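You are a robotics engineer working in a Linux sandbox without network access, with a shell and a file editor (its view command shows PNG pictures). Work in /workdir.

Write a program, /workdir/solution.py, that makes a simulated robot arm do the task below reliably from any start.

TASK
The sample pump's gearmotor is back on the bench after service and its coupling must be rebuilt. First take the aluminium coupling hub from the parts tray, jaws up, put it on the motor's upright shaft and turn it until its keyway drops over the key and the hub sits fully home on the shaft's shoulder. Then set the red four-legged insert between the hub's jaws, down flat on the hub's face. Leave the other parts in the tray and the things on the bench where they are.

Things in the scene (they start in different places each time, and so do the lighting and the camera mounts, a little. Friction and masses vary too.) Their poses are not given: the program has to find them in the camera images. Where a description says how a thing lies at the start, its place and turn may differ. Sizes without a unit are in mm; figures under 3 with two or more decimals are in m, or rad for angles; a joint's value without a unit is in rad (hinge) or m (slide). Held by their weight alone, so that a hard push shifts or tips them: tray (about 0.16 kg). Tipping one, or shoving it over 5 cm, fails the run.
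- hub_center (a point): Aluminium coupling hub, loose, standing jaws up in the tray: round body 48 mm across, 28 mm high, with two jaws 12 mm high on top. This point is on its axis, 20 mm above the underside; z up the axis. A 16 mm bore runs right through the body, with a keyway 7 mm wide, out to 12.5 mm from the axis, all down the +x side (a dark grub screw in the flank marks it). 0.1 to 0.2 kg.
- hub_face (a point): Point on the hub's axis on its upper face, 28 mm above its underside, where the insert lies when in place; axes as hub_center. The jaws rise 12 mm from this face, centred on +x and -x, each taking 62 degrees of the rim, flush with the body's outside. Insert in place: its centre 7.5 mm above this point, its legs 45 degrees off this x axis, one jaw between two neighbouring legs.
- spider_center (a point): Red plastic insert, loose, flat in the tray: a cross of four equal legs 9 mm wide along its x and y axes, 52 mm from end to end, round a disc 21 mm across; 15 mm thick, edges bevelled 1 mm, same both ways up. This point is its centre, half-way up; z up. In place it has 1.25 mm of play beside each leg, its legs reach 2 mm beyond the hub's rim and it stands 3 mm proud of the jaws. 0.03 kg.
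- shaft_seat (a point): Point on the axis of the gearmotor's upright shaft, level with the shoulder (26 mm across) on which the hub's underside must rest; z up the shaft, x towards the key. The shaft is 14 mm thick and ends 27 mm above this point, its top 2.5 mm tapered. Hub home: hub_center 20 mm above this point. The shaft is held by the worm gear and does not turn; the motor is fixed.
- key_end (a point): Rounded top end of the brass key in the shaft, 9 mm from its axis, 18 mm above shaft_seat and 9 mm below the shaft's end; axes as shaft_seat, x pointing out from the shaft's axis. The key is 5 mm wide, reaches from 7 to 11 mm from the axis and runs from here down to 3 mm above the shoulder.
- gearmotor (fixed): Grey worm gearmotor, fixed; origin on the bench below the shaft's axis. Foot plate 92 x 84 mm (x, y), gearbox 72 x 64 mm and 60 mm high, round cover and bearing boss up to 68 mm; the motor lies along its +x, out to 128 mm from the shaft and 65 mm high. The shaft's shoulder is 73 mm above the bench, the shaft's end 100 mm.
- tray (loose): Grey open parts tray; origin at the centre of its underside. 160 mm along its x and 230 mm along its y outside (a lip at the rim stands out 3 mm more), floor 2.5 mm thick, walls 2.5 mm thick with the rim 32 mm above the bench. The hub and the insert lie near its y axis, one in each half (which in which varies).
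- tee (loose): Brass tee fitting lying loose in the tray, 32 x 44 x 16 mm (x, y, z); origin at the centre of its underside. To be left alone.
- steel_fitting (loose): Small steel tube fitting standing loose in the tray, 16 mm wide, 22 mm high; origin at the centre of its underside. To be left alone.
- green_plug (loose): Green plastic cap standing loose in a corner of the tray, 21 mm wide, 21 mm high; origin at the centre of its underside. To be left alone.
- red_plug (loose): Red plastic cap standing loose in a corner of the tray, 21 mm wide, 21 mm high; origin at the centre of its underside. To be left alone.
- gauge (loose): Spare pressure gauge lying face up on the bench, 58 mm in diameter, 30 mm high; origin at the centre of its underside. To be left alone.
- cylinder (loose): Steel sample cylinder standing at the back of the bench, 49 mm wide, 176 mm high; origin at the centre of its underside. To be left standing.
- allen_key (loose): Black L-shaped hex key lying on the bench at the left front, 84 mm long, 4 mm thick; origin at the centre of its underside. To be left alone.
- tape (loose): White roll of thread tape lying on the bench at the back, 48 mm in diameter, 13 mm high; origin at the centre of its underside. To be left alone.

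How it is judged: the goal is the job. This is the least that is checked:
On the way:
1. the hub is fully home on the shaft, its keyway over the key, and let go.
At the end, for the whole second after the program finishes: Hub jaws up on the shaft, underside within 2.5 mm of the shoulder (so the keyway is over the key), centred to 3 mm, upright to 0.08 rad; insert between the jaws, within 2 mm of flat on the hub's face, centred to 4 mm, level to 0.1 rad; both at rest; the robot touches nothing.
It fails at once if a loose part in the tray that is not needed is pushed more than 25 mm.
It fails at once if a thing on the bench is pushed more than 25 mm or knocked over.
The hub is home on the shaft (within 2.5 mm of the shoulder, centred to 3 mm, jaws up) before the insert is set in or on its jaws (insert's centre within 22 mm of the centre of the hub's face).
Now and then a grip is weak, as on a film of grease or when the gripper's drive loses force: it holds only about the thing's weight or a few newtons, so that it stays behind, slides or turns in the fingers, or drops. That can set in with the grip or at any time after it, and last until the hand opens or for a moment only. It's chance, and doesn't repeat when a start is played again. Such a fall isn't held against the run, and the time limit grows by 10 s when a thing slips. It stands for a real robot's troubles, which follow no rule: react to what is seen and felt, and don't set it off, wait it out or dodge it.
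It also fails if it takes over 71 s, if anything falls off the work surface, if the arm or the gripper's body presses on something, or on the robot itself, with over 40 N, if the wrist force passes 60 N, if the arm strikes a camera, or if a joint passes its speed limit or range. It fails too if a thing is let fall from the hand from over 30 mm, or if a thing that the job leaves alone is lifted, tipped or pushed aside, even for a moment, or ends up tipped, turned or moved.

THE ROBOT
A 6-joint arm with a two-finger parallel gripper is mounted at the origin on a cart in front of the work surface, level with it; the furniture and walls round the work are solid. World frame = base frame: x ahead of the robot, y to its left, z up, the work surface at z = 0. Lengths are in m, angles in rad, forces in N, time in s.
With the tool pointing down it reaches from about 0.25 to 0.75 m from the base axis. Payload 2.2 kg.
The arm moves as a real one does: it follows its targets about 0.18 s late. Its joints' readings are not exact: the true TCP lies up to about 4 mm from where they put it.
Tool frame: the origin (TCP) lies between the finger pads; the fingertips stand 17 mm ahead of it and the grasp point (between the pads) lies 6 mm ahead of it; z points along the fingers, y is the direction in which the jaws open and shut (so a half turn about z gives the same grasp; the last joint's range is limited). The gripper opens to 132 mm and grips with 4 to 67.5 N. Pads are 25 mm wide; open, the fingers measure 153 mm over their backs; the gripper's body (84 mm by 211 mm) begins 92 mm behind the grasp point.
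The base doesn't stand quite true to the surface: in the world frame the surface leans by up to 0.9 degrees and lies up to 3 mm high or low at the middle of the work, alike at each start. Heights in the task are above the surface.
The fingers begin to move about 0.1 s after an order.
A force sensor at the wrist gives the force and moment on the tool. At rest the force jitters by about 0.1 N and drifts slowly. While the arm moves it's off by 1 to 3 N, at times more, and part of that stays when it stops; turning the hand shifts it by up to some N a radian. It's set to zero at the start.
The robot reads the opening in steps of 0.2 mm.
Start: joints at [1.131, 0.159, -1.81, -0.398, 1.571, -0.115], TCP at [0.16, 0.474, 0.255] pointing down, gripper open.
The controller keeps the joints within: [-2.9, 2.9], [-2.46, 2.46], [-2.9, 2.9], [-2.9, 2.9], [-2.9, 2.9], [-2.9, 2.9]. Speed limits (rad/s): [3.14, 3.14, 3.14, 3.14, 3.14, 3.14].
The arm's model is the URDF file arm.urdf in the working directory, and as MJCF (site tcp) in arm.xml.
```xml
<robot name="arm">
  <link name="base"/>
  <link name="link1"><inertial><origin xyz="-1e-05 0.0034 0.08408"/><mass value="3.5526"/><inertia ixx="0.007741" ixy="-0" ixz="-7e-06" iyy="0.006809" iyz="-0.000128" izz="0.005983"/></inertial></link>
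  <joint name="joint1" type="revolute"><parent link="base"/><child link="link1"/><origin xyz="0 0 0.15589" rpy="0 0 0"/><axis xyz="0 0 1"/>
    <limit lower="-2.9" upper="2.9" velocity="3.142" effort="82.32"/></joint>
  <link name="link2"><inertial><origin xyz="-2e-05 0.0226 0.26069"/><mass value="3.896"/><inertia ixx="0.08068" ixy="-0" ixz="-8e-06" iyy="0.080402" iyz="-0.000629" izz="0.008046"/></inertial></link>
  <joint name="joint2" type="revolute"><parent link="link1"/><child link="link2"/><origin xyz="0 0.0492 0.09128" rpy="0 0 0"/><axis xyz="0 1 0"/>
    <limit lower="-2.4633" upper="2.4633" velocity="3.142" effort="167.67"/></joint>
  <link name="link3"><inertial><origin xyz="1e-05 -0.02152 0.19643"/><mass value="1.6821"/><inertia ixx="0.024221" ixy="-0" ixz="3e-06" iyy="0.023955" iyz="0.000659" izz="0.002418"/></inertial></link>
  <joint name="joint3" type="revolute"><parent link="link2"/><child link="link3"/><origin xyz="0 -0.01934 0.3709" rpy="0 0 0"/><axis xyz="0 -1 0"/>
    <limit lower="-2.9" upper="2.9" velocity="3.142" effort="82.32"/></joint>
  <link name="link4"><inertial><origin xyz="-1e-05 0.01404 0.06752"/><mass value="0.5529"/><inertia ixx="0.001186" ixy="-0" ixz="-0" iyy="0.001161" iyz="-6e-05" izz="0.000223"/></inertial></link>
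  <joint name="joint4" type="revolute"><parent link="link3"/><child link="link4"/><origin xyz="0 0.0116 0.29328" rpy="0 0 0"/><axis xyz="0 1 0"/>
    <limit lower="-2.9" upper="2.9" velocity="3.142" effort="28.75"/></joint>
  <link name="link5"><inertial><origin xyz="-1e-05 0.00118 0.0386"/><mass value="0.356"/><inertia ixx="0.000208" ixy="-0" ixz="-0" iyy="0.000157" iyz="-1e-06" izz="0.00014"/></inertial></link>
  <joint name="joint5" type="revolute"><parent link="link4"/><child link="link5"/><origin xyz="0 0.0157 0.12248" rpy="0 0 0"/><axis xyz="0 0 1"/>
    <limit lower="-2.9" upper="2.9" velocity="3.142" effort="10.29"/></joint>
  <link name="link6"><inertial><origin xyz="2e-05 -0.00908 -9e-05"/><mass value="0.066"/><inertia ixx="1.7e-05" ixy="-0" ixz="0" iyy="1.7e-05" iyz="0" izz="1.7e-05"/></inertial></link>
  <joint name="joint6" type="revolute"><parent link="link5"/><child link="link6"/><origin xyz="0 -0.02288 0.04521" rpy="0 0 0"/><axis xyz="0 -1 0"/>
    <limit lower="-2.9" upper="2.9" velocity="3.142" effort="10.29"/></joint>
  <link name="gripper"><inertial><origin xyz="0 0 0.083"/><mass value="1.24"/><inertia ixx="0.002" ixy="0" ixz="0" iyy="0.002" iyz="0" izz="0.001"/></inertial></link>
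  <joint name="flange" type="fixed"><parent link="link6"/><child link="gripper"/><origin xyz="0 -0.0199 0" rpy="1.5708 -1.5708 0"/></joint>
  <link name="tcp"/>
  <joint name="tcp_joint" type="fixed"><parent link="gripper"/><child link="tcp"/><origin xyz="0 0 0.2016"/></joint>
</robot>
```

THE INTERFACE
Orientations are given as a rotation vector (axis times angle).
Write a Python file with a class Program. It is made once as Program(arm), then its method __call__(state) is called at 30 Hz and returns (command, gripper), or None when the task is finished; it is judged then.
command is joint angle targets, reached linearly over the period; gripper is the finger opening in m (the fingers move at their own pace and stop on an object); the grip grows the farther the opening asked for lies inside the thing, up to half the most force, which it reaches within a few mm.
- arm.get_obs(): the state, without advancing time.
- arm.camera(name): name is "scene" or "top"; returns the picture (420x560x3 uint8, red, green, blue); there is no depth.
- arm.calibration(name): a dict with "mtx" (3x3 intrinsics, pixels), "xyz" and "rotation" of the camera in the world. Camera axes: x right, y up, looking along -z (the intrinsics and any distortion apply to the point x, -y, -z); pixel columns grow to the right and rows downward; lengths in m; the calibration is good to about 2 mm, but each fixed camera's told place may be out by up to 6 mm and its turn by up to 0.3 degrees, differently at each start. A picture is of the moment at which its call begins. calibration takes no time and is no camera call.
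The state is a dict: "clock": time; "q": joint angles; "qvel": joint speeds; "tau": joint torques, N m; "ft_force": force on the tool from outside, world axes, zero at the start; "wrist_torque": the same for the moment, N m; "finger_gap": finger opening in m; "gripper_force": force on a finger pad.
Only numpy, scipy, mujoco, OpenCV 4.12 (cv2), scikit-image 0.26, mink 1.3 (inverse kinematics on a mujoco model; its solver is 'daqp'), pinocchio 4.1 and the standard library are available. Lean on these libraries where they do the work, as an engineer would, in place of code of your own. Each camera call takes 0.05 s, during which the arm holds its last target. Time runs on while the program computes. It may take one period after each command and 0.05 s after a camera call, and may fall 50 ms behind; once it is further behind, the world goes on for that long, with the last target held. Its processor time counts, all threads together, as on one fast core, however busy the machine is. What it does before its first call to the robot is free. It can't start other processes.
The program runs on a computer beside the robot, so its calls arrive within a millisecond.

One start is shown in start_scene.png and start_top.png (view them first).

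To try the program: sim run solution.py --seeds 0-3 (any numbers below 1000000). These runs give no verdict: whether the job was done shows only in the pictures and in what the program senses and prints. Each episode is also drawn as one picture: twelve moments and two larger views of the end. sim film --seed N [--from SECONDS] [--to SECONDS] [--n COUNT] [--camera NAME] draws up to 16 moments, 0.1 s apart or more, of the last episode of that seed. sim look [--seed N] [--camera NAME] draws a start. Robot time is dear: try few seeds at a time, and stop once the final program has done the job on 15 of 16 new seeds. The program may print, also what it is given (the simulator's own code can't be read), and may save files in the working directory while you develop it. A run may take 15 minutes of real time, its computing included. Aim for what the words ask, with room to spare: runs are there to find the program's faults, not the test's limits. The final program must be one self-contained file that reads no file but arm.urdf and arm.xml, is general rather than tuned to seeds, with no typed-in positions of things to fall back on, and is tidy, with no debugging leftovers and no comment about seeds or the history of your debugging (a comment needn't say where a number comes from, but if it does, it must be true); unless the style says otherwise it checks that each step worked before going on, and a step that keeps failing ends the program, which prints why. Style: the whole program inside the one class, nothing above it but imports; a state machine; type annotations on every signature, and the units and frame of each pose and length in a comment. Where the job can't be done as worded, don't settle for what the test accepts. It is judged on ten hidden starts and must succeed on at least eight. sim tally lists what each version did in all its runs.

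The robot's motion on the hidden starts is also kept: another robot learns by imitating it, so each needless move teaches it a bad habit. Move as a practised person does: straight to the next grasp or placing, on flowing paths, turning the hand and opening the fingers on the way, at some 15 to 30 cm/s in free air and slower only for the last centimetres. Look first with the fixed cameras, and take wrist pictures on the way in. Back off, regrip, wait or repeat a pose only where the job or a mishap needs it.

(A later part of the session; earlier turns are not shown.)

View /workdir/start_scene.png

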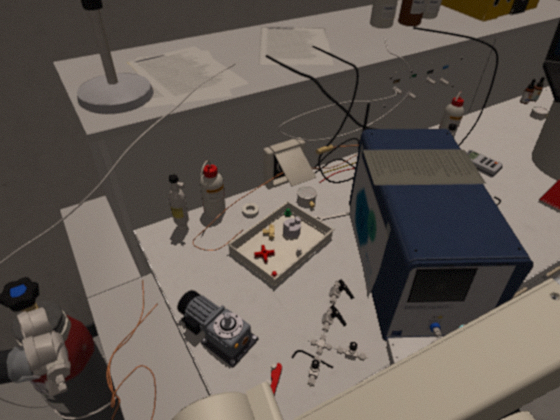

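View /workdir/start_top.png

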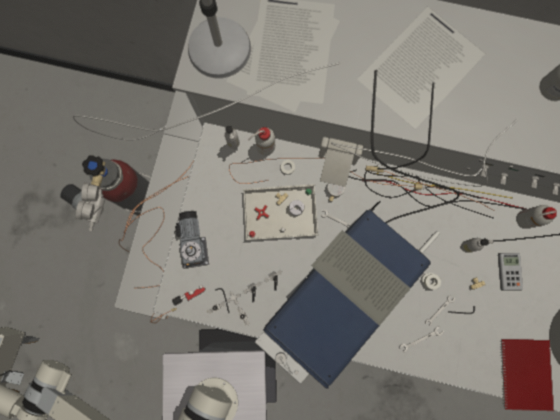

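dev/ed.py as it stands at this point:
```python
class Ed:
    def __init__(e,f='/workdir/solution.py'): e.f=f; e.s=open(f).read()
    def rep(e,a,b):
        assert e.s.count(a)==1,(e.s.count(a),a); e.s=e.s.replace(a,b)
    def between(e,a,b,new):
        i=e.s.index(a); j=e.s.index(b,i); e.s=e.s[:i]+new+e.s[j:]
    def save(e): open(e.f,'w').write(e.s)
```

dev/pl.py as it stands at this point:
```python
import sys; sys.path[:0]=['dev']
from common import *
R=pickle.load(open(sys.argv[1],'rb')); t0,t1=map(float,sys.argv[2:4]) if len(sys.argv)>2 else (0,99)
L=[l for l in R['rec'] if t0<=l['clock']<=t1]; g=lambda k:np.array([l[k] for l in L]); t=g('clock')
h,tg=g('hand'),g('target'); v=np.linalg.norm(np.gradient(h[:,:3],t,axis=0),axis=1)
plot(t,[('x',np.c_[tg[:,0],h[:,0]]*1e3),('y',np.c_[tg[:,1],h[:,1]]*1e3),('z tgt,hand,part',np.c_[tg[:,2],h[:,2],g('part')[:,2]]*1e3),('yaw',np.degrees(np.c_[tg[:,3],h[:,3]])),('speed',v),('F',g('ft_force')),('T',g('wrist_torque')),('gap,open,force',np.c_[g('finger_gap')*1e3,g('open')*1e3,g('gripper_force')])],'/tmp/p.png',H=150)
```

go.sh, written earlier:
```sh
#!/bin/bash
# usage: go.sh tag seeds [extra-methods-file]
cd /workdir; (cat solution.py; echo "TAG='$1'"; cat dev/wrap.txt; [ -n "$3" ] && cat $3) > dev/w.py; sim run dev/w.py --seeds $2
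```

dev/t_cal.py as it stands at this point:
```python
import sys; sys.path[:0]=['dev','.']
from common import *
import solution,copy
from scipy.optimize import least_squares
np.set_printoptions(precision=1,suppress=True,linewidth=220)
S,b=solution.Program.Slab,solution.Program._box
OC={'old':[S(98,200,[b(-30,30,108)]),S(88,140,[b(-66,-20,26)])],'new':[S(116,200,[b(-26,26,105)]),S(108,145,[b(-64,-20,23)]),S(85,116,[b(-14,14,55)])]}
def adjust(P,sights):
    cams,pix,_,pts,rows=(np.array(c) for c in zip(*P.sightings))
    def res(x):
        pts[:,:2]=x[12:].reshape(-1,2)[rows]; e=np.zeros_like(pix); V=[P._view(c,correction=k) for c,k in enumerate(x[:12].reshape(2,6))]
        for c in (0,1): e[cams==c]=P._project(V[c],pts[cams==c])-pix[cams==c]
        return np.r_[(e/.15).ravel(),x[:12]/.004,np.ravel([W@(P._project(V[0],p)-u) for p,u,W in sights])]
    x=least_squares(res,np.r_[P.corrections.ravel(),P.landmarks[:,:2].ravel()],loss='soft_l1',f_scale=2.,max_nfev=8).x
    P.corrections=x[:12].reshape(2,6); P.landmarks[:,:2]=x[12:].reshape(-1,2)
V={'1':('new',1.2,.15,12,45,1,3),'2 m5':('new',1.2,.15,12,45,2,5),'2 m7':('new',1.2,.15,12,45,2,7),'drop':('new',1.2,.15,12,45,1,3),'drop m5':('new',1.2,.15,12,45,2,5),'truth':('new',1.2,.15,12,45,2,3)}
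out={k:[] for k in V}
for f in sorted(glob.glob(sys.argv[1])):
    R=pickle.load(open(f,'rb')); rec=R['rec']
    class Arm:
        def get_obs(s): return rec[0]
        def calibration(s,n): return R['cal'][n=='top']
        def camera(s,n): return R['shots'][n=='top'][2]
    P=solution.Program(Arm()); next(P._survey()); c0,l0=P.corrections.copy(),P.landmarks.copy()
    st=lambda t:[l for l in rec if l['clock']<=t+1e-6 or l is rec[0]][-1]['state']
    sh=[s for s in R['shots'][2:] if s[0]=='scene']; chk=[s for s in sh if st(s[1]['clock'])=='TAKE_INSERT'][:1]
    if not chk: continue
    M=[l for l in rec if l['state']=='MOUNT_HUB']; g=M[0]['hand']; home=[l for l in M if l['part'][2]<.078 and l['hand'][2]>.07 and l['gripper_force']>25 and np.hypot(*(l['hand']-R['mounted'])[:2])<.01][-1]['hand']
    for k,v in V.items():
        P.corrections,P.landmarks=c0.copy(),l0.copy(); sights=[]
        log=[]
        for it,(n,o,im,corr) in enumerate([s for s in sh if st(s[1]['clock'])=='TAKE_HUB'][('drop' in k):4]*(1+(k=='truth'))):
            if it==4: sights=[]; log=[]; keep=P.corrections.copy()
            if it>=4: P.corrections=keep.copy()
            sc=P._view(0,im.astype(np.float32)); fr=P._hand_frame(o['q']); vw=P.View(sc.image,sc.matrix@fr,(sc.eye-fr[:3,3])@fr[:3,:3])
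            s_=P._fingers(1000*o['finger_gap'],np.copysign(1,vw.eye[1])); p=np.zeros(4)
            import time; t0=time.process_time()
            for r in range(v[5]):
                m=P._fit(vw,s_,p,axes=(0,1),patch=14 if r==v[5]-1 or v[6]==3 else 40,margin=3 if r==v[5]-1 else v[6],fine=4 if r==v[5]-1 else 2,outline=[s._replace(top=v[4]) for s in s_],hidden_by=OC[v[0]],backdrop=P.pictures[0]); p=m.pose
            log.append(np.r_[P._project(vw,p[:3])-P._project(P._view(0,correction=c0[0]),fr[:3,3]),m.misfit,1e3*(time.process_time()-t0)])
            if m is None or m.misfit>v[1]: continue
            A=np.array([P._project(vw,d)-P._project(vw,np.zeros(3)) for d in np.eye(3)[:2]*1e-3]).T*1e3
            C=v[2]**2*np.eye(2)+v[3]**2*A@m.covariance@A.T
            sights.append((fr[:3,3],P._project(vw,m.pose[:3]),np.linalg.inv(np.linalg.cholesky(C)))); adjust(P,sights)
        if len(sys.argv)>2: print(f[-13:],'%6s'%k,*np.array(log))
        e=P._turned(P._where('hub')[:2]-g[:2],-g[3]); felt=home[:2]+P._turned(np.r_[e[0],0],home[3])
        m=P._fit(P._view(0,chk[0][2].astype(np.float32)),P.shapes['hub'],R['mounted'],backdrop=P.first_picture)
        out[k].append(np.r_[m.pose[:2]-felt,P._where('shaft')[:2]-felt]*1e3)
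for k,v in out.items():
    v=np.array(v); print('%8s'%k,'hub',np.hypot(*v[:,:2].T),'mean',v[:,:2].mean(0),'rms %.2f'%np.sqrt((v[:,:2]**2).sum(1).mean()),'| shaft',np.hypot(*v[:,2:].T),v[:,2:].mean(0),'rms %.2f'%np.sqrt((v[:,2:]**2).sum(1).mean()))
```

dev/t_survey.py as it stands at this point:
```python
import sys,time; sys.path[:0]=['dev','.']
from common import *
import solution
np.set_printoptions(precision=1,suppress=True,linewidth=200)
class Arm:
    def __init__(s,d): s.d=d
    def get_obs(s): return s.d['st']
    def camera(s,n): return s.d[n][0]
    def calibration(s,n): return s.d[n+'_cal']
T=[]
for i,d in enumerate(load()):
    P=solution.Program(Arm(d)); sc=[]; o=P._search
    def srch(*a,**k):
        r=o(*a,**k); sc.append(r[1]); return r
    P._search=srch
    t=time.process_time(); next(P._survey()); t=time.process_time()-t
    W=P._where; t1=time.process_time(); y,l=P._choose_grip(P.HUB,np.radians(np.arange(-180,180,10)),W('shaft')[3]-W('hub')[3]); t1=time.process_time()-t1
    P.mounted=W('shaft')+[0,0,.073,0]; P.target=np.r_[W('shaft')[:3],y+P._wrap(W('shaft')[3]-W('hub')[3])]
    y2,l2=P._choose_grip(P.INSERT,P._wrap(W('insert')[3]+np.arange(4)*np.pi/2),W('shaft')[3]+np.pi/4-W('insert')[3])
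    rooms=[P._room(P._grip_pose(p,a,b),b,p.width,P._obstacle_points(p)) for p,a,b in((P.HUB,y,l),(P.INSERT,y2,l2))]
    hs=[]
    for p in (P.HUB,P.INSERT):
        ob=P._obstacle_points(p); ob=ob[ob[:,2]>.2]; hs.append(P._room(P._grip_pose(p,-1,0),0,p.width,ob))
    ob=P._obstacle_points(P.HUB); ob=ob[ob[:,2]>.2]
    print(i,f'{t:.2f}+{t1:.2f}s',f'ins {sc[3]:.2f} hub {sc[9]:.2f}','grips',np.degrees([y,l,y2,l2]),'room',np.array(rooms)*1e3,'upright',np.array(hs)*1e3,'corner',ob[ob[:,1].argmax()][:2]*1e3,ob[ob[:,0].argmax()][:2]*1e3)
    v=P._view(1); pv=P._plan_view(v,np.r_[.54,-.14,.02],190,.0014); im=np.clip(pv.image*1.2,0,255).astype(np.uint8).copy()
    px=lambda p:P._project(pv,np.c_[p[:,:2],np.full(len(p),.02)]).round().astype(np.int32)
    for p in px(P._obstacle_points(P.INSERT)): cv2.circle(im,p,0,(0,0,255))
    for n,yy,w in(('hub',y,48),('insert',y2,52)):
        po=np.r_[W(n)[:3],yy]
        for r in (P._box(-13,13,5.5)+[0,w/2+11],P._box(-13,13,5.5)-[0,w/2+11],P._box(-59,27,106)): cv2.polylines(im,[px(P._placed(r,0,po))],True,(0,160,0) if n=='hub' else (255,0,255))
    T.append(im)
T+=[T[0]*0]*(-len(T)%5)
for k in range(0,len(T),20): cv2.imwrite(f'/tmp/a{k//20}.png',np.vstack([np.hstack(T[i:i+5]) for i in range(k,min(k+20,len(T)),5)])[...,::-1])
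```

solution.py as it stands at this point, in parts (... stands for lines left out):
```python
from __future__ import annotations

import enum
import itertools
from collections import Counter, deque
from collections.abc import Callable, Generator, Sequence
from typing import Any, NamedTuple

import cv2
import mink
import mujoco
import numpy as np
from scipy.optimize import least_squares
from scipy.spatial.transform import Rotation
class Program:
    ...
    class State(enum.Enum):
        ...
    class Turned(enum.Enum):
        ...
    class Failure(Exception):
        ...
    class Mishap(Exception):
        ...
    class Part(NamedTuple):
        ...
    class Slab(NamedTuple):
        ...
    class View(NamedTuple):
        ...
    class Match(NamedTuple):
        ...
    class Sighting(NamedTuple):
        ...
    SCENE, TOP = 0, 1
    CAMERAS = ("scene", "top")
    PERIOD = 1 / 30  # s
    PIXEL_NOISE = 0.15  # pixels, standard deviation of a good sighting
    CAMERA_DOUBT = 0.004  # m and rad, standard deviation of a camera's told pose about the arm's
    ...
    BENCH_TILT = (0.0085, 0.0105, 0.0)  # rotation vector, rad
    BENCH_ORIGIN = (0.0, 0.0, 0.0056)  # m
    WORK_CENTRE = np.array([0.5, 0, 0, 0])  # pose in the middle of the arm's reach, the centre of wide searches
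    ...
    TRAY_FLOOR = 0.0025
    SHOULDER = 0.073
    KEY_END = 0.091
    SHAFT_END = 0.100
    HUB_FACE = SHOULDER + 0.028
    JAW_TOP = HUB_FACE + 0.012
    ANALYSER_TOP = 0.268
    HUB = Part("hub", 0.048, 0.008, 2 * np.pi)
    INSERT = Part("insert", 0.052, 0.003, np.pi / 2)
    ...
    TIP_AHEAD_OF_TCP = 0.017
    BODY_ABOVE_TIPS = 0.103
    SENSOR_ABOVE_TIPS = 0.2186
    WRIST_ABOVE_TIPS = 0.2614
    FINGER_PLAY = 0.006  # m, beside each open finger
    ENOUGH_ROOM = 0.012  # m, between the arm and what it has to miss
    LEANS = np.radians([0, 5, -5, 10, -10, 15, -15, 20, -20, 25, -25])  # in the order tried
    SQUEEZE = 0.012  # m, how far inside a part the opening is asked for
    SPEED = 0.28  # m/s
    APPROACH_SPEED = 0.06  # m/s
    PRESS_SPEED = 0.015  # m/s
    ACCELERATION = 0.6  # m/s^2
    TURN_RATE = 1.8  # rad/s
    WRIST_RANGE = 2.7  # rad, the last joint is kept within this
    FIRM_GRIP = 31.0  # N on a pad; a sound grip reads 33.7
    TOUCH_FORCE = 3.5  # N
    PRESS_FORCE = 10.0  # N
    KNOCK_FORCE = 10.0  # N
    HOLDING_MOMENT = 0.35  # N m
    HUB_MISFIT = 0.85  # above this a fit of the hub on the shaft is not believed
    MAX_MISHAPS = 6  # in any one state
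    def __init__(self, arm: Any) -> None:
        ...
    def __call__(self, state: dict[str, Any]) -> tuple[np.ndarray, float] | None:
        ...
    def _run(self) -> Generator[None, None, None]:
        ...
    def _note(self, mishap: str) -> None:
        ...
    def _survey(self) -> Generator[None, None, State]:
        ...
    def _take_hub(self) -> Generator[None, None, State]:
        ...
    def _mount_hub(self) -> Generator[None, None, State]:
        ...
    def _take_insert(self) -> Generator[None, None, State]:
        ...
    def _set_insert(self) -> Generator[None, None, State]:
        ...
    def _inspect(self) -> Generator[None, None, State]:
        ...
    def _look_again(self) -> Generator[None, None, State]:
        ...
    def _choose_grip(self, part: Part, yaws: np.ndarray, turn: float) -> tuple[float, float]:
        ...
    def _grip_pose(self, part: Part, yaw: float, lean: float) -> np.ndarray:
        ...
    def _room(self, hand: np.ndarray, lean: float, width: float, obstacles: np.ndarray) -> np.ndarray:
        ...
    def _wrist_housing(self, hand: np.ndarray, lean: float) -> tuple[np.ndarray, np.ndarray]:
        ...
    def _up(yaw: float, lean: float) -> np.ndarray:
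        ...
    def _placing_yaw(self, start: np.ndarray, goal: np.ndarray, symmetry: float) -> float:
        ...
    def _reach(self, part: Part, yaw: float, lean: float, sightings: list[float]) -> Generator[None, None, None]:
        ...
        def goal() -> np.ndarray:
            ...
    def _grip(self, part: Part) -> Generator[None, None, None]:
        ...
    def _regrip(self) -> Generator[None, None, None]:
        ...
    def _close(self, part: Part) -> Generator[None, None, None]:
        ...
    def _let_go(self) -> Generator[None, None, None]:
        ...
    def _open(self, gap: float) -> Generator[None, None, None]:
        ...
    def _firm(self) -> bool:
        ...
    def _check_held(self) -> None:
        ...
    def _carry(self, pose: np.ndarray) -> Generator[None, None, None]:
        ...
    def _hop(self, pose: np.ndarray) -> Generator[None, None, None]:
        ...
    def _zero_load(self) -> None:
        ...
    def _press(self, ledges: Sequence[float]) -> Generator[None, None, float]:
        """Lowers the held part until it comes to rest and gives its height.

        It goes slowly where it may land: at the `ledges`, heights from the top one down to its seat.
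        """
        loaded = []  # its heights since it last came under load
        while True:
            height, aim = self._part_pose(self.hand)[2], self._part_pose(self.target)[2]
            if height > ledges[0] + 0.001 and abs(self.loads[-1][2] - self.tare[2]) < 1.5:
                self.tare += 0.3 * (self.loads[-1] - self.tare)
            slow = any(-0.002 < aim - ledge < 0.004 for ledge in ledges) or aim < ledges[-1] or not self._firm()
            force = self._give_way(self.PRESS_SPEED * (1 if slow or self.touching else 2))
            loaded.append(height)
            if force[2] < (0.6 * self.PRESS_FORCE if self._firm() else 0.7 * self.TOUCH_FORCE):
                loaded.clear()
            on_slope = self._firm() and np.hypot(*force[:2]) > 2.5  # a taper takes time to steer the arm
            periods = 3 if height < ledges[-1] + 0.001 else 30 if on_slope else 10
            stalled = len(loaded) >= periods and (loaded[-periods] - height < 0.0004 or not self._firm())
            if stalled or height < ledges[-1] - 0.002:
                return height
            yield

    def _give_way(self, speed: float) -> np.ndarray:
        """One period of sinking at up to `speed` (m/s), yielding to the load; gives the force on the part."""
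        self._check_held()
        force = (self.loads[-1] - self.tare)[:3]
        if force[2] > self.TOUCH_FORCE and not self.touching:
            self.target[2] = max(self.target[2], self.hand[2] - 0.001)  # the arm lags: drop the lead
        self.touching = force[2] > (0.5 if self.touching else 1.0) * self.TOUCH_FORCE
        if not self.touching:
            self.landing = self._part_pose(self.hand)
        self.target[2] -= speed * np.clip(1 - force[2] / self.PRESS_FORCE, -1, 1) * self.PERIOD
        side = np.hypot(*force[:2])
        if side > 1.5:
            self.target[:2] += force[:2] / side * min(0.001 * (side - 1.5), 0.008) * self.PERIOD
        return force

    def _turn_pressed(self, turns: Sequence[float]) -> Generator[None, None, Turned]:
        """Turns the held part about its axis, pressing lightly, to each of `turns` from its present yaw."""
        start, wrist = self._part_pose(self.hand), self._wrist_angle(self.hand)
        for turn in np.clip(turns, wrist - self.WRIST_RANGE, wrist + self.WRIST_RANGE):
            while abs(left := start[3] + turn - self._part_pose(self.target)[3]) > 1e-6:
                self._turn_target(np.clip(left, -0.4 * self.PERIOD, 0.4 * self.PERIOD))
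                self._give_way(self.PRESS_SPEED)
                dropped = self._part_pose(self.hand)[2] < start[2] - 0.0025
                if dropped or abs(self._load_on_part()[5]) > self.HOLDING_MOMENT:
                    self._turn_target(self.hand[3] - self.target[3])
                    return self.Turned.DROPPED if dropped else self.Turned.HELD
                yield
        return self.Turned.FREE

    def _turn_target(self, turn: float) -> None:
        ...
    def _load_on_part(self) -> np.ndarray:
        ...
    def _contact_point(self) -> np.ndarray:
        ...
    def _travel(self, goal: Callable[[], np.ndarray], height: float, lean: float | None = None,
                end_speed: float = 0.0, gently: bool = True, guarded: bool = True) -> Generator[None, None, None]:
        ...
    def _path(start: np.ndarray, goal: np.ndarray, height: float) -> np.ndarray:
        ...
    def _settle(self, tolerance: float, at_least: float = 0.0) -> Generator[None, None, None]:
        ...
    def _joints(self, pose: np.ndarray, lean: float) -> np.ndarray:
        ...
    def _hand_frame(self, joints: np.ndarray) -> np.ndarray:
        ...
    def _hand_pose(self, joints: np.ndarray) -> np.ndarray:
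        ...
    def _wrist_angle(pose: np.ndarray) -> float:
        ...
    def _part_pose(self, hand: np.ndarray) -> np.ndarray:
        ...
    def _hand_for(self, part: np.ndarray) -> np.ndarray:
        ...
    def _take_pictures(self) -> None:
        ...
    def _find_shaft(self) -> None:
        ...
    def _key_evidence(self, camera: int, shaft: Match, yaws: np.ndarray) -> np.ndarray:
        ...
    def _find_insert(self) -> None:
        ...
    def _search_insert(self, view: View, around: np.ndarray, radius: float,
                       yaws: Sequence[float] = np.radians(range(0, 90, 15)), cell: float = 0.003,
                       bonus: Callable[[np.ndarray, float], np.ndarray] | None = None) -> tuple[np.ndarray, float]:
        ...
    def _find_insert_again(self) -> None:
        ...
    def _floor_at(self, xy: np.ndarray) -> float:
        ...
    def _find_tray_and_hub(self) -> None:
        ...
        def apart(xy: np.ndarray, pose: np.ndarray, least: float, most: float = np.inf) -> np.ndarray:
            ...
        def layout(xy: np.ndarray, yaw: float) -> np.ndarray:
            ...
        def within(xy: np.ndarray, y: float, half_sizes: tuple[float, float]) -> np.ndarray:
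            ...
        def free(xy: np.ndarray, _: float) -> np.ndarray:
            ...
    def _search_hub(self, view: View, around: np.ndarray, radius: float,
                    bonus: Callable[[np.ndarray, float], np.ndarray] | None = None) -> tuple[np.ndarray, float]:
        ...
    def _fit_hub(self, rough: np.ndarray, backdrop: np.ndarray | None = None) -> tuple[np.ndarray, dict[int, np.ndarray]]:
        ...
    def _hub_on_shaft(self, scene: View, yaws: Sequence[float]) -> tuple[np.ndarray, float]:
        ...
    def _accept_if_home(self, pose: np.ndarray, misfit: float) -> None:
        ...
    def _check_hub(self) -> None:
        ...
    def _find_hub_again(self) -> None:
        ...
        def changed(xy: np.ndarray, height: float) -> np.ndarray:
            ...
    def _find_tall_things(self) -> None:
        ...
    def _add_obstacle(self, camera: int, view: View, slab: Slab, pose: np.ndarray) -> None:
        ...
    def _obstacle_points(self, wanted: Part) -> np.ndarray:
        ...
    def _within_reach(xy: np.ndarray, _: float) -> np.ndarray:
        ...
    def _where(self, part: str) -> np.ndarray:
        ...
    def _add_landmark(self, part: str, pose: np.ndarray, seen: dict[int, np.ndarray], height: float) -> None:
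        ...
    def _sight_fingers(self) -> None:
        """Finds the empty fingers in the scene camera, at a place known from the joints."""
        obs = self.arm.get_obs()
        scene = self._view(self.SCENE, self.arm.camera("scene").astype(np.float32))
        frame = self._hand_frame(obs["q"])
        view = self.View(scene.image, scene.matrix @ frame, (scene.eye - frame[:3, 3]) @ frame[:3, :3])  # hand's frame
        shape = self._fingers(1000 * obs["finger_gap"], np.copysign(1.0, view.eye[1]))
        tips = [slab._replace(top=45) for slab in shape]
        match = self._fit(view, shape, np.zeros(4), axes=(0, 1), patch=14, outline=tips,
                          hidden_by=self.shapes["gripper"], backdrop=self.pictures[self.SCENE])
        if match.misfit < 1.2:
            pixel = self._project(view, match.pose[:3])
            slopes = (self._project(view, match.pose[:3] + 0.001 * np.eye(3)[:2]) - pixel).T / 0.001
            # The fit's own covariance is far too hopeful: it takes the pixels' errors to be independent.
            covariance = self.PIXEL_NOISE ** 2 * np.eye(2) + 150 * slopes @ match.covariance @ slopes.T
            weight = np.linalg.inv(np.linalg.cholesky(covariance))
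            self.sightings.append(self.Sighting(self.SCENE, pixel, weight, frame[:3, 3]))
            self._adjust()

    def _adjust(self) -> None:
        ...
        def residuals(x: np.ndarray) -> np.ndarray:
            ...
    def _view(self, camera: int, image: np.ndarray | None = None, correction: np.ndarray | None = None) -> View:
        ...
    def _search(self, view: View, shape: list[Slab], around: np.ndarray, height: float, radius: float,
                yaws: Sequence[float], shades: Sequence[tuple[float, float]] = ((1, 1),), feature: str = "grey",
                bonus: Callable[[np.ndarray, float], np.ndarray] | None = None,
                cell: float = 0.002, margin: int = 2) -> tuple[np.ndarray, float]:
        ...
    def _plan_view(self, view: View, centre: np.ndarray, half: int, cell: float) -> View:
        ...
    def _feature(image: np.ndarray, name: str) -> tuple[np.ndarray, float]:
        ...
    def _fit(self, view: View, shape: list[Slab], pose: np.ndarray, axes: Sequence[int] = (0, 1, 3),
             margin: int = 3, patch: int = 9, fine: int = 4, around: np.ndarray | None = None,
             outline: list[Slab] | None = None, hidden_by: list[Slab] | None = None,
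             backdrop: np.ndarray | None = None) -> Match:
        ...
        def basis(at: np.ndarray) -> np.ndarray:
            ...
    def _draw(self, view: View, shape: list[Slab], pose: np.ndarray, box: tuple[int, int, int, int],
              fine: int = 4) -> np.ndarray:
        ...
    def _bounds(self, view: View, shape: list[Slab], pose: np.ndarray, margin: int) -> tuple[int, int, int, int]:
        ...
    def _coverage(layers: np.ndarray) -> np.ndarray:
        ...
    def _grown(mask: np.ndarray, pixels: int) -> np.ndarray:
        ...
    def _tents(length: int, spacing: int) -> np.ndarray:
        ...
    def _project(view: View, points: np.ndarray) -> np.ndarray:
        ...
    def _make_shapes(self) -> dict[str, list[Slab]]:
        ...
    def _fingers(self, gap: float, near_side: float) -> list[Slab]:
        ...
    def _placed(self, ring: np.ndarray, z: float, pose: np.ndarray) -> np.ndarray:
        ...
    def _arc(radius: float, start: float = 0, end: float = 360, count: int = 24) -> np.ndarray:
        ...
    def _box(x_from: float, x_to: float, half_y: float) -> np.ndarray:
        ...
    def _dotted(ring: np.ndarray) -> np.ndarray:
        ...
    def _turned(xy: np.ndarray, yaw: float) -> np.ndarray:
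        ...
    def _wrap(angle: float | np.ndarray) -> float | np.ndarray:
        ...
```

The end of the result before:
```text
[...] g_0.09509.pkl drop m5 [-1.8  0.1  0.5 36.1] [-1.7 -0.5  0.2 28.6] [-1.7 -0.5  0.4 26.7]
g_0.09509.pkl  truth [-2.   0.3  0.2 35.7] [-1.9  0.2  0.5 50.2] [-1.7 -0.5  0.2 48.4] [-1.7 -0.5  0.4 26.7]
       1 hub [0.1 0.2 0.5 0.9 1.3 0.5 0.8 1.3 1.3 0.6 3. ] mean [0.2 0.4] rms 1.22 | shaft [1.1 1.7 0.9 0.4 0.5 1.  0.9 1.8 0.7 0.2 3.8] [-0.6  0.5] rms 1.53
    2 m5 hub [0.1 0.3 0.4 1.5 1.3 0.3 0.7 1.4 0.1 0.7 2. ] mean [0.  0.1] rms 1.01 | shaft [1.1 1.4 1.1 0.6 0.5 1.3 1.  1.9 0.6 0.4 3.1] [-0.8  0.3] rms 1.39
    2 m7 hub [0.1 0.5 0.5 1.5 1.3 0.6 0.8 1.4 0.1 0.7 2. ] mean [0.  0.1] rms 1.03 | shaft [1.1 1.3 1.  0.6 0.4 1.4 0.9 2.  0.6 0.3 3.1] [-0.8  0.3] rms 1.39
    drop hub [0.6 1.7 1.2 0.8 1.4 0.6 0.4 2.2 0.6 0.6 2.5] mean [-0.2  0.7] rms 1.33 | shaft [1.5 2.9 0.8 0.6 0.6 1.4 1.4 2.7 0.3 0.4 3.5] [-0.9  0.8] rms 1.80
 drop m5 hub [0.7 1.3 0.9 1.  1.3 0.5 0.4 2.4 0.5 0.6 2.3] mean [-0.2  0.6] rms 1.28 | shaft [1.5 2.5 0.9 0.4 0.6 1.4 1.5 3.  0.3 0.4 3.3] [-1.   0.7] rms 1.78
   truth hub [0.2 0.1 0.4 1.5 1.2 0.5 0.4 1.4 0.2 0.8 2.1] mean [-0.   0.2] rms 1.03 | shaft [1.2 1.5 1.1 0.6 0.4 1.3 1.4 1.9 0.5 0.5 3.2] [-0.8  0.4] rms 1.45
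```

```bash
cd /workdir && python - <<'EOF'
s=open('dev/t_cal.py').read()
i=s.index("V={"); j=s.index("\n",i)
s=s[:i]+"V={'%g %g'%(t,b):('new',1.2,.15,12,45,2,7,t,b) for t,b in ((-.003,0),(0,0),(.003,0),(.006,0),(0,.0003),(0,.0006))}; chi={k:[] for k in V}; rest={k:[] for k in V}"+s[j:]
s=s.replace("fr=P._hand_frame(o['q']); vw=","fr=P._hand_frame(o['q']-v[7]*o['qvel']-v[8]*np.tanh(o['qvel']/.02)); vw=")
s=s.replace("        e=P._turned(","""        chi[k].append([P._project(P._view(0),p)-u for p,u,W in sights][:4] if len(sights)==4 else np.zeros((4,2)))
        n,o,im,corr=sh[-1]; sc=P._view(0,im.astype(np.float32)); fr=P._hand_frame(o['q']); vw=P.View(sc.image,sc.matrix@fr,(sc.eye-fr[:3,3])@fr[:3,:3]); s_=P._fingers(1000*o['finger_gap'],np.copysign(1,vw.eye[1]))
        m=P._fit(vw,s_,np.zeros(4),axes=(0,1),patch=14,outline=[s._replace(top=45) for s in s_],hidden_by=OC[v[0]],backdrop=P.pictures[0]); rest[k].append(P._project(vw,m.pose[:3])-P._project(vw,np.zeros(3)))
        e=P._turned(""")
s+="""
np.set_printoptions(precision=2)
for k in V: c=np.array(chi[k]); print(k,'resid mean',c.mean(0).ravel(),'rms',np.sqrt((c**2).mean((0,1))),'rest',np.median(rest[k],0),np.median(np.abs(rest[k]),0))
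"""
open('dev/t_cal2.py','w').write(s)
EOF
OMP_NUM_THREADS=1 python dev/t_cal2.py 'data/run_[abcdg]*'
```

```text
-0.003 0 hub [0.4 1.4 0.6 1.9 1.3 0.7 1.7 0.9 1.  0.6 1.6] mean [ 0.2 -0.3] rms 1.21 | shaft [1.1 1.6 1.  1.  0.6 1.4 1.2 1.3 0.5 0.2 2.8] [-0.6 -0.1] rms 1.32
     0 0 hub [0.1 0.5 0.5 1.5 1.3 0.6 0.8 1.4 0.1 0.7 2. ] mean [0.  0.1] rms 1.03 | shaft [1.1 1.3 1.  0.6 0.4 1.4 0.9 2.  0.6 0.3 3.1] [-0.8  0.3] rms 1.39
 0.003 0 hub [0.4 0.8 0.7 1.1 1.7 0.5 0.4 1.8 0.5 0.8 2.5] mean [-0.1  0.6] rms 1.22 | shaft [1.2 1.9 1.3 0.3 1.  1.4 1.5 2.4 0.3 0.5 3.5] [-0.9  0.7] rms 1.67
 0.006 0 hub [1.  1.7 1.3 0.7 2.4 0.4 1.3 2.4 0.8 1.2 3. ] mean [-0.3  1.2] rms 1.65 | shaft [1.4 2.7 1.5 0.2 1.9 1.4 2.3 2.9 0.2 0.8 3.8] [-1.   1.2] rms 2.04
0 0.0003 hub [0.1 0.2 0.6 1.3 1.4 0.6 0.3 1.6 0.2 0.9 2.1] mean [-0.   0.3] rms 1.07 | shaft [1.1 1.4 1.  0.4 0.5 1.4 1.1 2.2 0.5 0.5 3.2] [-0.8  0.4] rms 1.46
0 0.0006 hub [0.3 0.2 1.  1.  1.5 0.6 0.4 1.9 0.3 1.  2.3] mean [-0.1  0.5] rms 1.17 | shaft [1.2 1.6 0.9 0.2 0.7 1.4 1.6 2.5 0.4 0.7 3.2] [-0.8  0.6] rms 1.56
-0.003 0 resid mean [-0.17 -0.08  0.02 -0.22  0.04  0.07  0.04  0.5 ] rms [0.23 0.42] rest [ 0.1  -0.39] [0.18 0.39]
0 0 resid mean [-0.04 -0.2  -0.02 -0.1   0.02  0.08  0.07  0.29] rms [0.14 0.29] rest [ 0.04 -0.18] [0.21 0.28]
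0.003 0 resid mean [-0.04 -0.18 -0.04 -0.02  0.01  0.09  0.11  0.1 ] rms [0.14 0.23] rest [0.06 0.13] [0.15 0.2 ]
0.006 0 resid mean [-0.03 -0.16 -0.06  0.05 -0.01  0.11  0.14 -0.09] rms [0.15 0.22] rest [-0.04  0.31] [0.23 0.31]
0 0.0003 resid mean [-0.04 -0.21 -0.01 -0.07  0.02  0.11  0.05  0.2 ] rms [0.14 0.27] rest [ 0.02 -0.13] [0.15 0.24]
0 0.0006 resid mean [-0.04 -0.19 -0.02 -0.07  0.03  0.16  0.04  0.1 ] rms [0.13 0.25] rest [ 0.04 -0.01] [0.14 0.2 ]
```

```bash
cd /workdir && cat > /tmp/e.py <<'EOF'
import sys; sys.path.insert(0,'dev')
from ed import Ed
e=Ed()
e.between("        tips = [slab._replace(top=45)","        if match.misfit < 1.2:",'''        fit = functools.partial(self._fit, view, shape, axes=(0, 1), outline=[slab._replace(top=45) for slab in shape],
                                hidden_by=self.shapes["gripper"], backdrop=self.pictures[self.SCENE])
        tied = any(sighting.landmark < 0 for sighting in self.sightings)  # until then they may be pixels off
        match = fit(np.zeros(4) if tied else fit(np.zeros(4), margin=7, patch=40, fine=2).pose, patch=14)
''')
e.rep("import enum\n","import enum\nimport functools\n")
e.between("        self.target[2] -= speed * np.clip(1 - force[2]","        return force\n",'''        side = np.hypot(*force[:2])
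        wanted = self.PRESS_FORCE + min(side, 6.0)  # a side load brings friction to overcome
        self.target[2] -= speed * np.clip(1 - force[2] / wanted, -1, 1) * self.PERIOD
        if side > 1.5:
            self.target[:2] += force[:2] / side * min(0.0015 * (side - 1.5), 0.008) * self.PERIOD
''')
e.save()
EOF
python /tmp/e.py; dev/go.sh h 17,14,18,19
```

```text
seed 17: ran (21.02 s, 0.69 s of it while the program computed)
  peaks (forces smoothed over 0.04 s; joint_speed as a share of its limit): {'wrist_N': 13.95, 'joint_speed': 0.54}
  printed:
    data/run_h_0.09509.pkl
      grip hub [-70.   0.] [ 0.557 -0.128  0.002]
      10.3 stall z=73.0 dxy=[ 0.4 -2.8] dyaw=0.2 load=[-2.84  6.72  5.85 -0.    0.03  0.07] e=-0.4
      grip insert [-11.  10.] [ 0.561 -0.258  0.002]
      hub seen z=73 [ 0.5 -0.9] yaw 2.0 misfit 0.51
    13.9 s: SET_INSERT: the grip weakens at the lift
      13.9 sag 14.1
      18.5 stall z=101.5 dxy=[-0.  -0.1] dyaw=45.0 load=[-1.19 -0.2   3.9   0.1  -0.   -0.01] e=-0.1
      inspect [0.  2.1] 0.93
    19.6 s: the hub is home and the insert lies in its jaws
seed 14: ran (31.37 s, 0.64 s of it while the program computed)
  peaks (forces smoothed over 0.04 s; joint_speed as a share of its limit): {'wrist_N': 22.25, 'joint_speed': 0.54}
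  printed:
    data/run_h_0.09256.pkl
      grip hub [-70.   0.] [ 0.544 -0.1    0.002]
      10.3 stall z=90.1 dxy=[-1.1 -2.2] dyaw=0.3 load=[ 0.25  1.27  8.18  0.13 -0.1   0.01] e=-0.1
    10.3 s: MOUNT_HUB: the keyway missed the key
      21.5 stall z=72.9 dxy=[-1.8 -1.7] dyaw=-170.3 load=[ 0.59 -0.88  5.05 -0.3  -0.1  -0.02] e=-0.1
      grip insert [-154.  -10.] [ 0.511 -0.222  0.002]
      hub seen z=73 [ 0.4 -0.1] yaw -0.8 misfit 0.34
      28.9 stall z=101.1 dxy=[ 0.  -0.1] dyaw=45.0 load=[-0.72  0.05  4.56 -0.03  0.12 -0.01] e=0.1
      inspect [1.4 1.4] 0.93
    29.9 s: the hub is home and the insert lies in its jaws
seed 18: ran (22.09 s, 0.76 s of it while the program computed)
  peaks (forces smoothed over 0.04 s; joint_speed as a share of its limit): {'wrist_N': 27.18, 'joint_speed': 0.51}
  printed:
    data/run_h_0.09379.pkl
      grip hub [-50.   0.] [ 0.59  -0.094  0.002]
      9.9 stall z=72.9 dxy=[ 0. -0.] dyaw=0.0 load=[-4.29 -0.19  7.81 -0.06  0.02 -0.01] e=-0.6
      grip insert [-10.   0.] [ 0.611 -0.218  0.002]
      hub seen z=73 [0.9 0.4] yaw 0.3 misfit 0.36
    13.5 s: SET_INSERT: the grip weakens at the lift
      13.5 sag 10.6
    14.7 s: SET_INSERT: the grip weakens at the lift
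      14.7 sag 18.9
      19.6 stall z=101.4 dxy=[-0.  0.] dyaw=45.0 load=[-0.46 -0.13  4.84  0.04  0.13  0.  ] e=-0.1
      inspect [-0.7  0. ] 0.9
    20.6 s: the hub is home and the insert lies in its jaws
seed 19: ran (18.6 s, 0.63 s of it while the program computed)
  peaks (forces smoothed over 0.04 s; joint_speed as a share of its limit): {'wrist_N': 7.01, 'joint_speed': 0.64}
  printed:
    data/run_h_0.09152.pkl
      grip hub [-10.   0.] [ 0.539 -0.081  0.002]
      9.2 stall z=72.9 dxy=[ 0. -0.] dyaw=-0.0 load=[-1.67 -0.13  5.46 -0.06 -0.05 -0.01] e=-0.1
      grip insert [-115.   -5.] [ 0.514 -0.207  0.002]
      hub seen z=73 [1.  0.2] yaw -0.1 misfit 0.54
      16.1 stall z=101.0 dxy=[0.  0.1] dyaw=-45.0 load=[-0.91 -0.03  4.59 -0.07  0.04 -0.  ] e=-0.1
      inspect [0.7 0.7] 0.9
    17.1 s: the hub is home and the insert lies in its jaws
seed 14 drawn, picture: /workdir/pics/film_46_14.png
seed 17 drawn, picture: /workdir/pics/film_46_17.png
seed 18 drawn, picture: /workdir/pics/film_46_18.png
seed 19 drawn, picture: /workdir/pics/film_46_19.png
4 run
```

```bash
cd /workdir && python dev/pl.py data/run_h_0.09379.pkl
```

View /tmp/p.png

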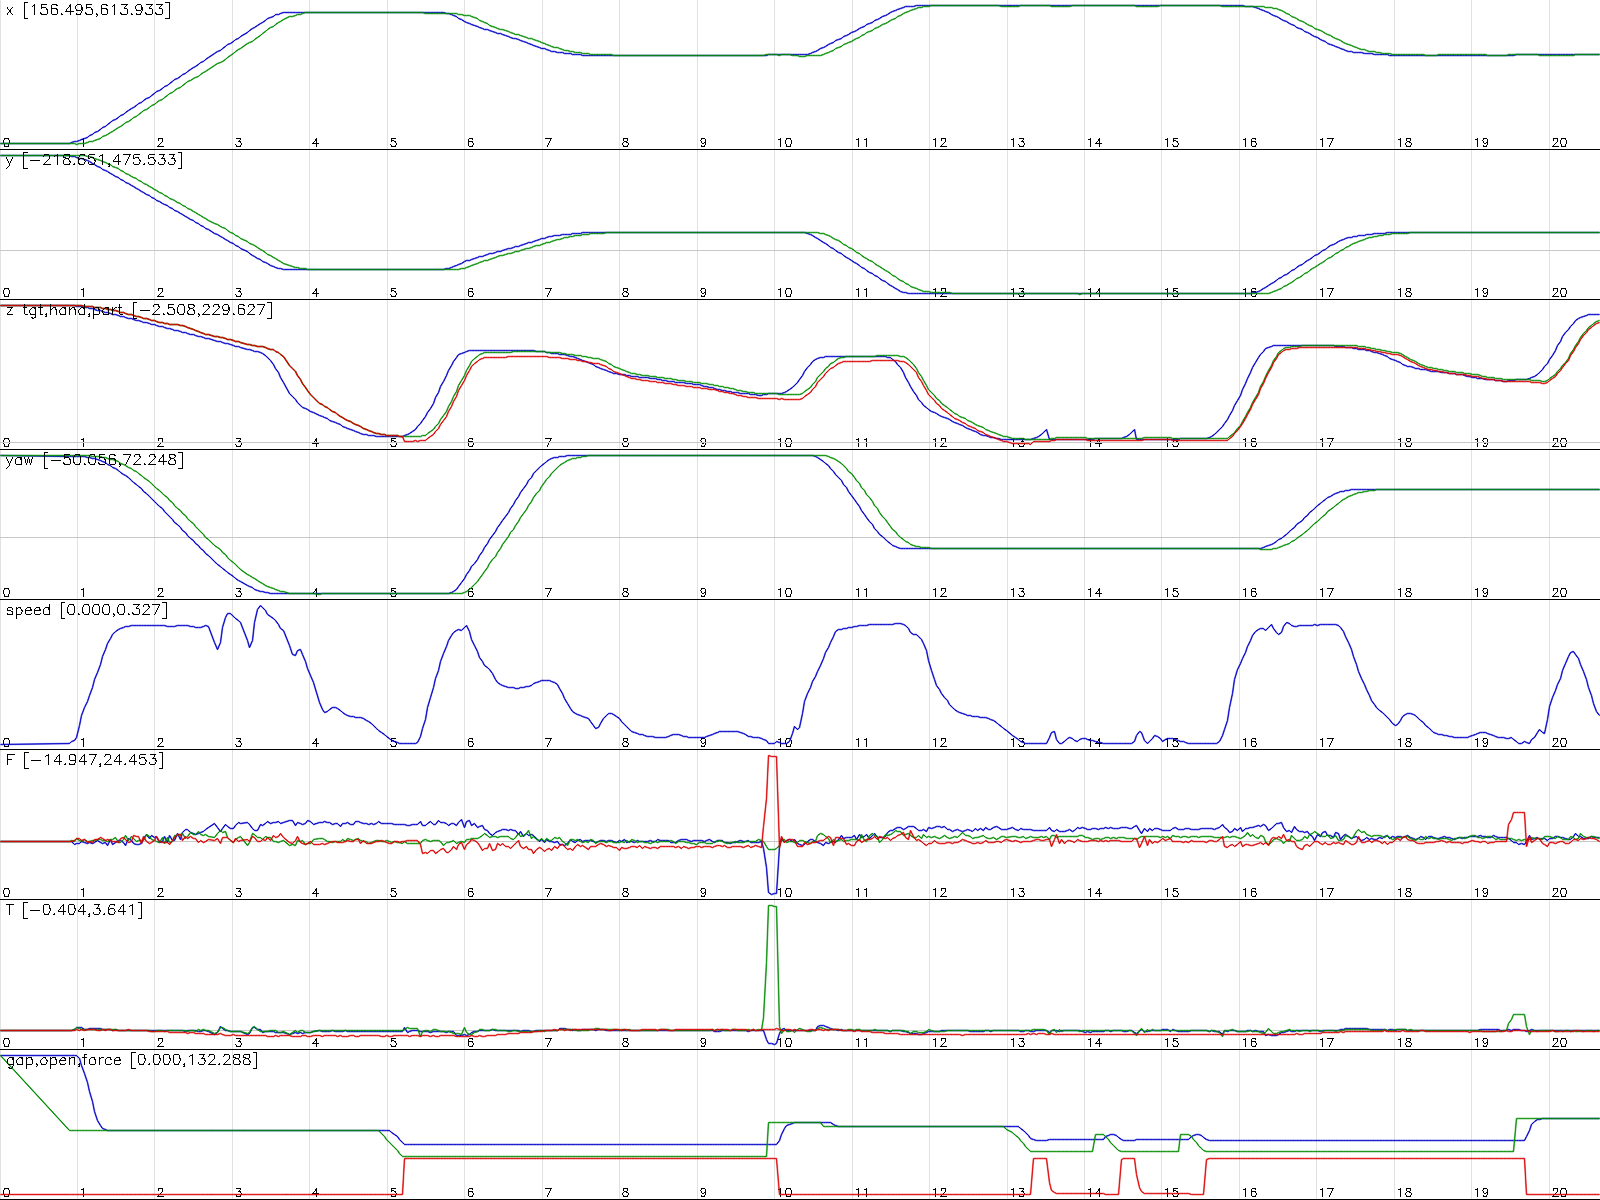

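```bash
cd /workdir && cat > /tmp/e.py <<'EOF'
import sys; sys.path.insert(0,'dev')
from ed import Ed
e=Ed()
e.between("            slow = any(-0.002 < aim - ledge","            loaded.append(height)",'''            slow = self.touching or not self._firm() or any(-0.002 < aim - ledge < 0.004 for ledge in ledges)
            force = self._give_way(self.PRESS_SPEED * (0.65 if aim < ledges[-1] + 0.001 else 1 if slow else 2))
''')
e.rep('''        """Turns the held part about its axis, pressing lightly, to each of `turns` from its present yaw."""
''','''        """Turns the held part about its axis, pressing lightly, to each of `turns` from its present yaw.

        It goes slowly near that yaw and near the opposite one, where the part is likely to drop.
        """
''')
e.rep('''                self._turn_target(np.clip(left, -0.4 * self.PERIOD, 0.4 * self.PERIOD))
''','''                step = self.PERIOD * (0.4 if abs(np.sin(turn - left)) < 0.55 else 1.2)
                self._turn_target(np.clip(left, -step, step))
''')
e.save()
EOF
python /tmp/e.py; sed -e 's/np.r_\[.54,-.14,.02\],190,.0014/np.r_[.62,-.10,.15],190,.0016/' -e 's/np.full(len(p),.02)/np.full(len(p),.15)/' dev/t_survey.py > /tmp/ts.py; OMP_NUM_THREADS=1 python /tmp/ts.py >/dev/null
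```

View /tmp/a0.png

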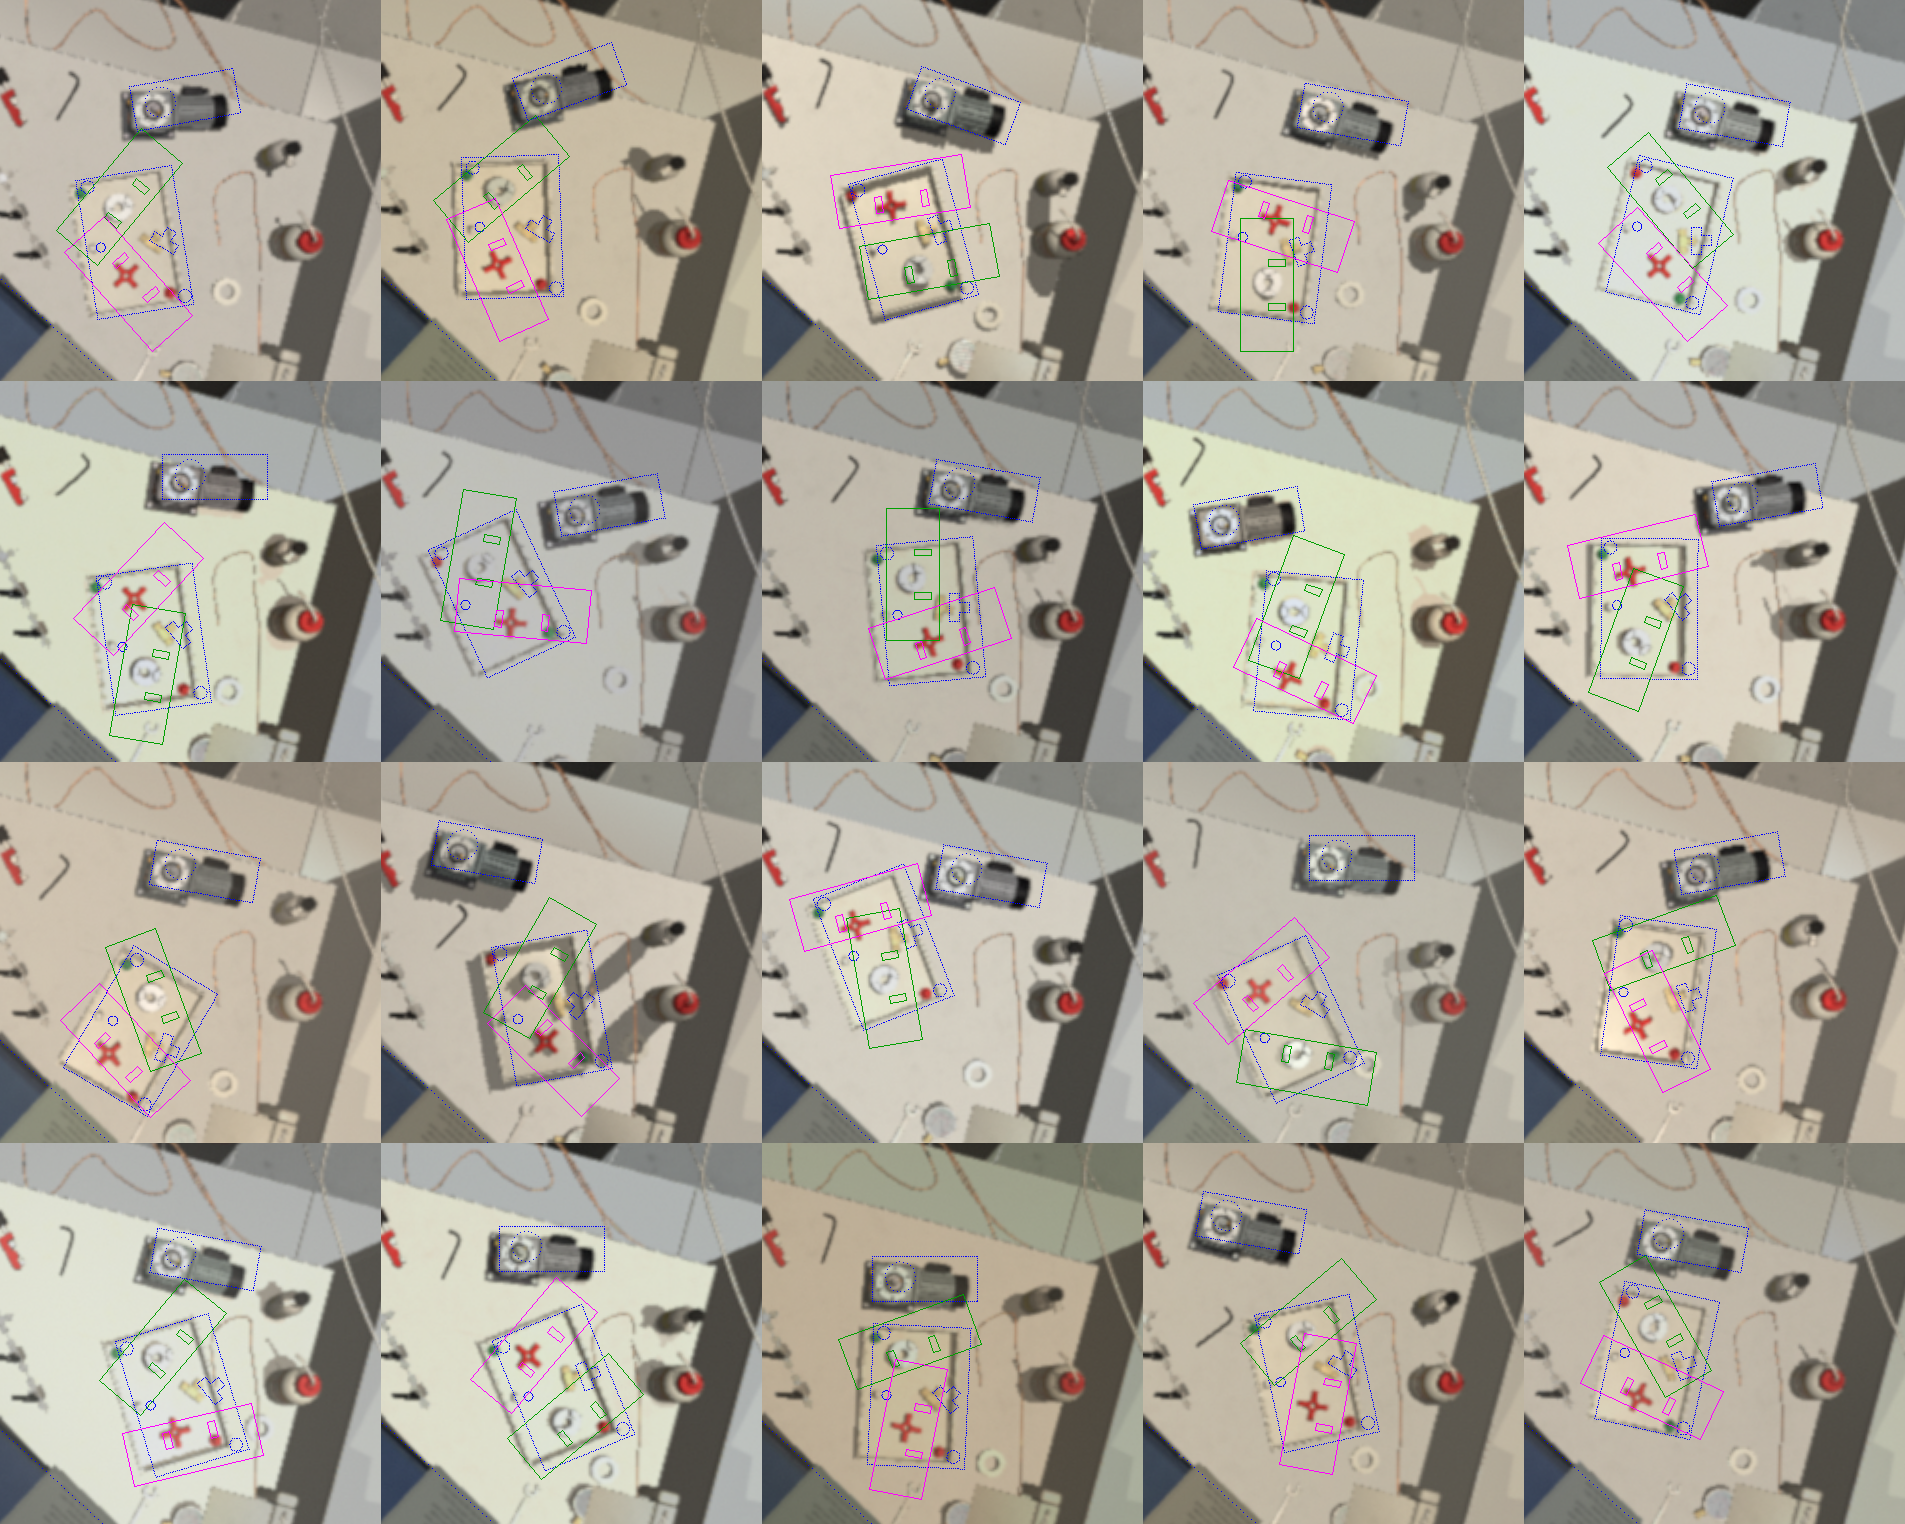

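```bash
cd /workdir && cat > dev/f3.txt <<'EOF'
    n_set=0
    def _set_insert(s):
        s.n_set+=1
        if s.n_set==1: s.held+=[0.0035,0.0,0,0.17]
        return (yield from super()._set_insert())
    def _mount_hub(s):
        s.held+=[0.0,0.004,0,0.35]
        return (yield from super()._mount_hub())
    def _turn_pressed(s,t):
        r=yield from super()._turn_pressed(t); print('  %.1f turned'%s.obs['clock'],np.round(t,2),r); return r
EOF
dev/go.sh i 19 dev/f3.txt
```

```text
seed 19: ran (21.37 s, 0.63 s of it while the program computed)
  peaks (forces smoothed over 0.04 s; joint_speed as a share of its limit): {'wrist_N': 23.76, 'joint_speed': 0.63}
  printed:
    data/run_i_0.09152.pkl
      grip hub [-10.   0.] [ 0.539 -0.081  0.002]
      10.2 stall z=82.5 dxy=[ 2.8 -0.4] dyaw=-0.0 load=[-2.50e-01  4.00e-01  1.11e+01  1.00e-02  1.10e-01  2.50e-01] e=-0.1
      grip insert [-115.   -5.] [ 0.514 -0.207  0.002]
      hub seen z=73 [-0.3 -0.9] yaw 5.1 misfit 0.51
      16.8 stall z=112.7 dxy=[0.1 0. ] dyaw=-45.0 load=[-1.69 -0.34  8.63 -0.1   0.23 -0.01] e=3.4
    16.8 s: SET_INSERT: the insert rests on the jaws
      17.5 turned [ 0.25 -0.25] Turned.DROPPED
      18.9 stall z=101.0 dxy=[ 0.5 -2.3] dyaw=-32.3 load=[ 0.85  1.81  6.51 -0.02  0.11 -0.03] e=3.4
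      inspect [-1.4  0.7] 0.89
    19.9 s: the hub is home and the insert lies in its jaws
seed 19 drawn, picture: /workdir/pics/film_47_19.png
1 run
```

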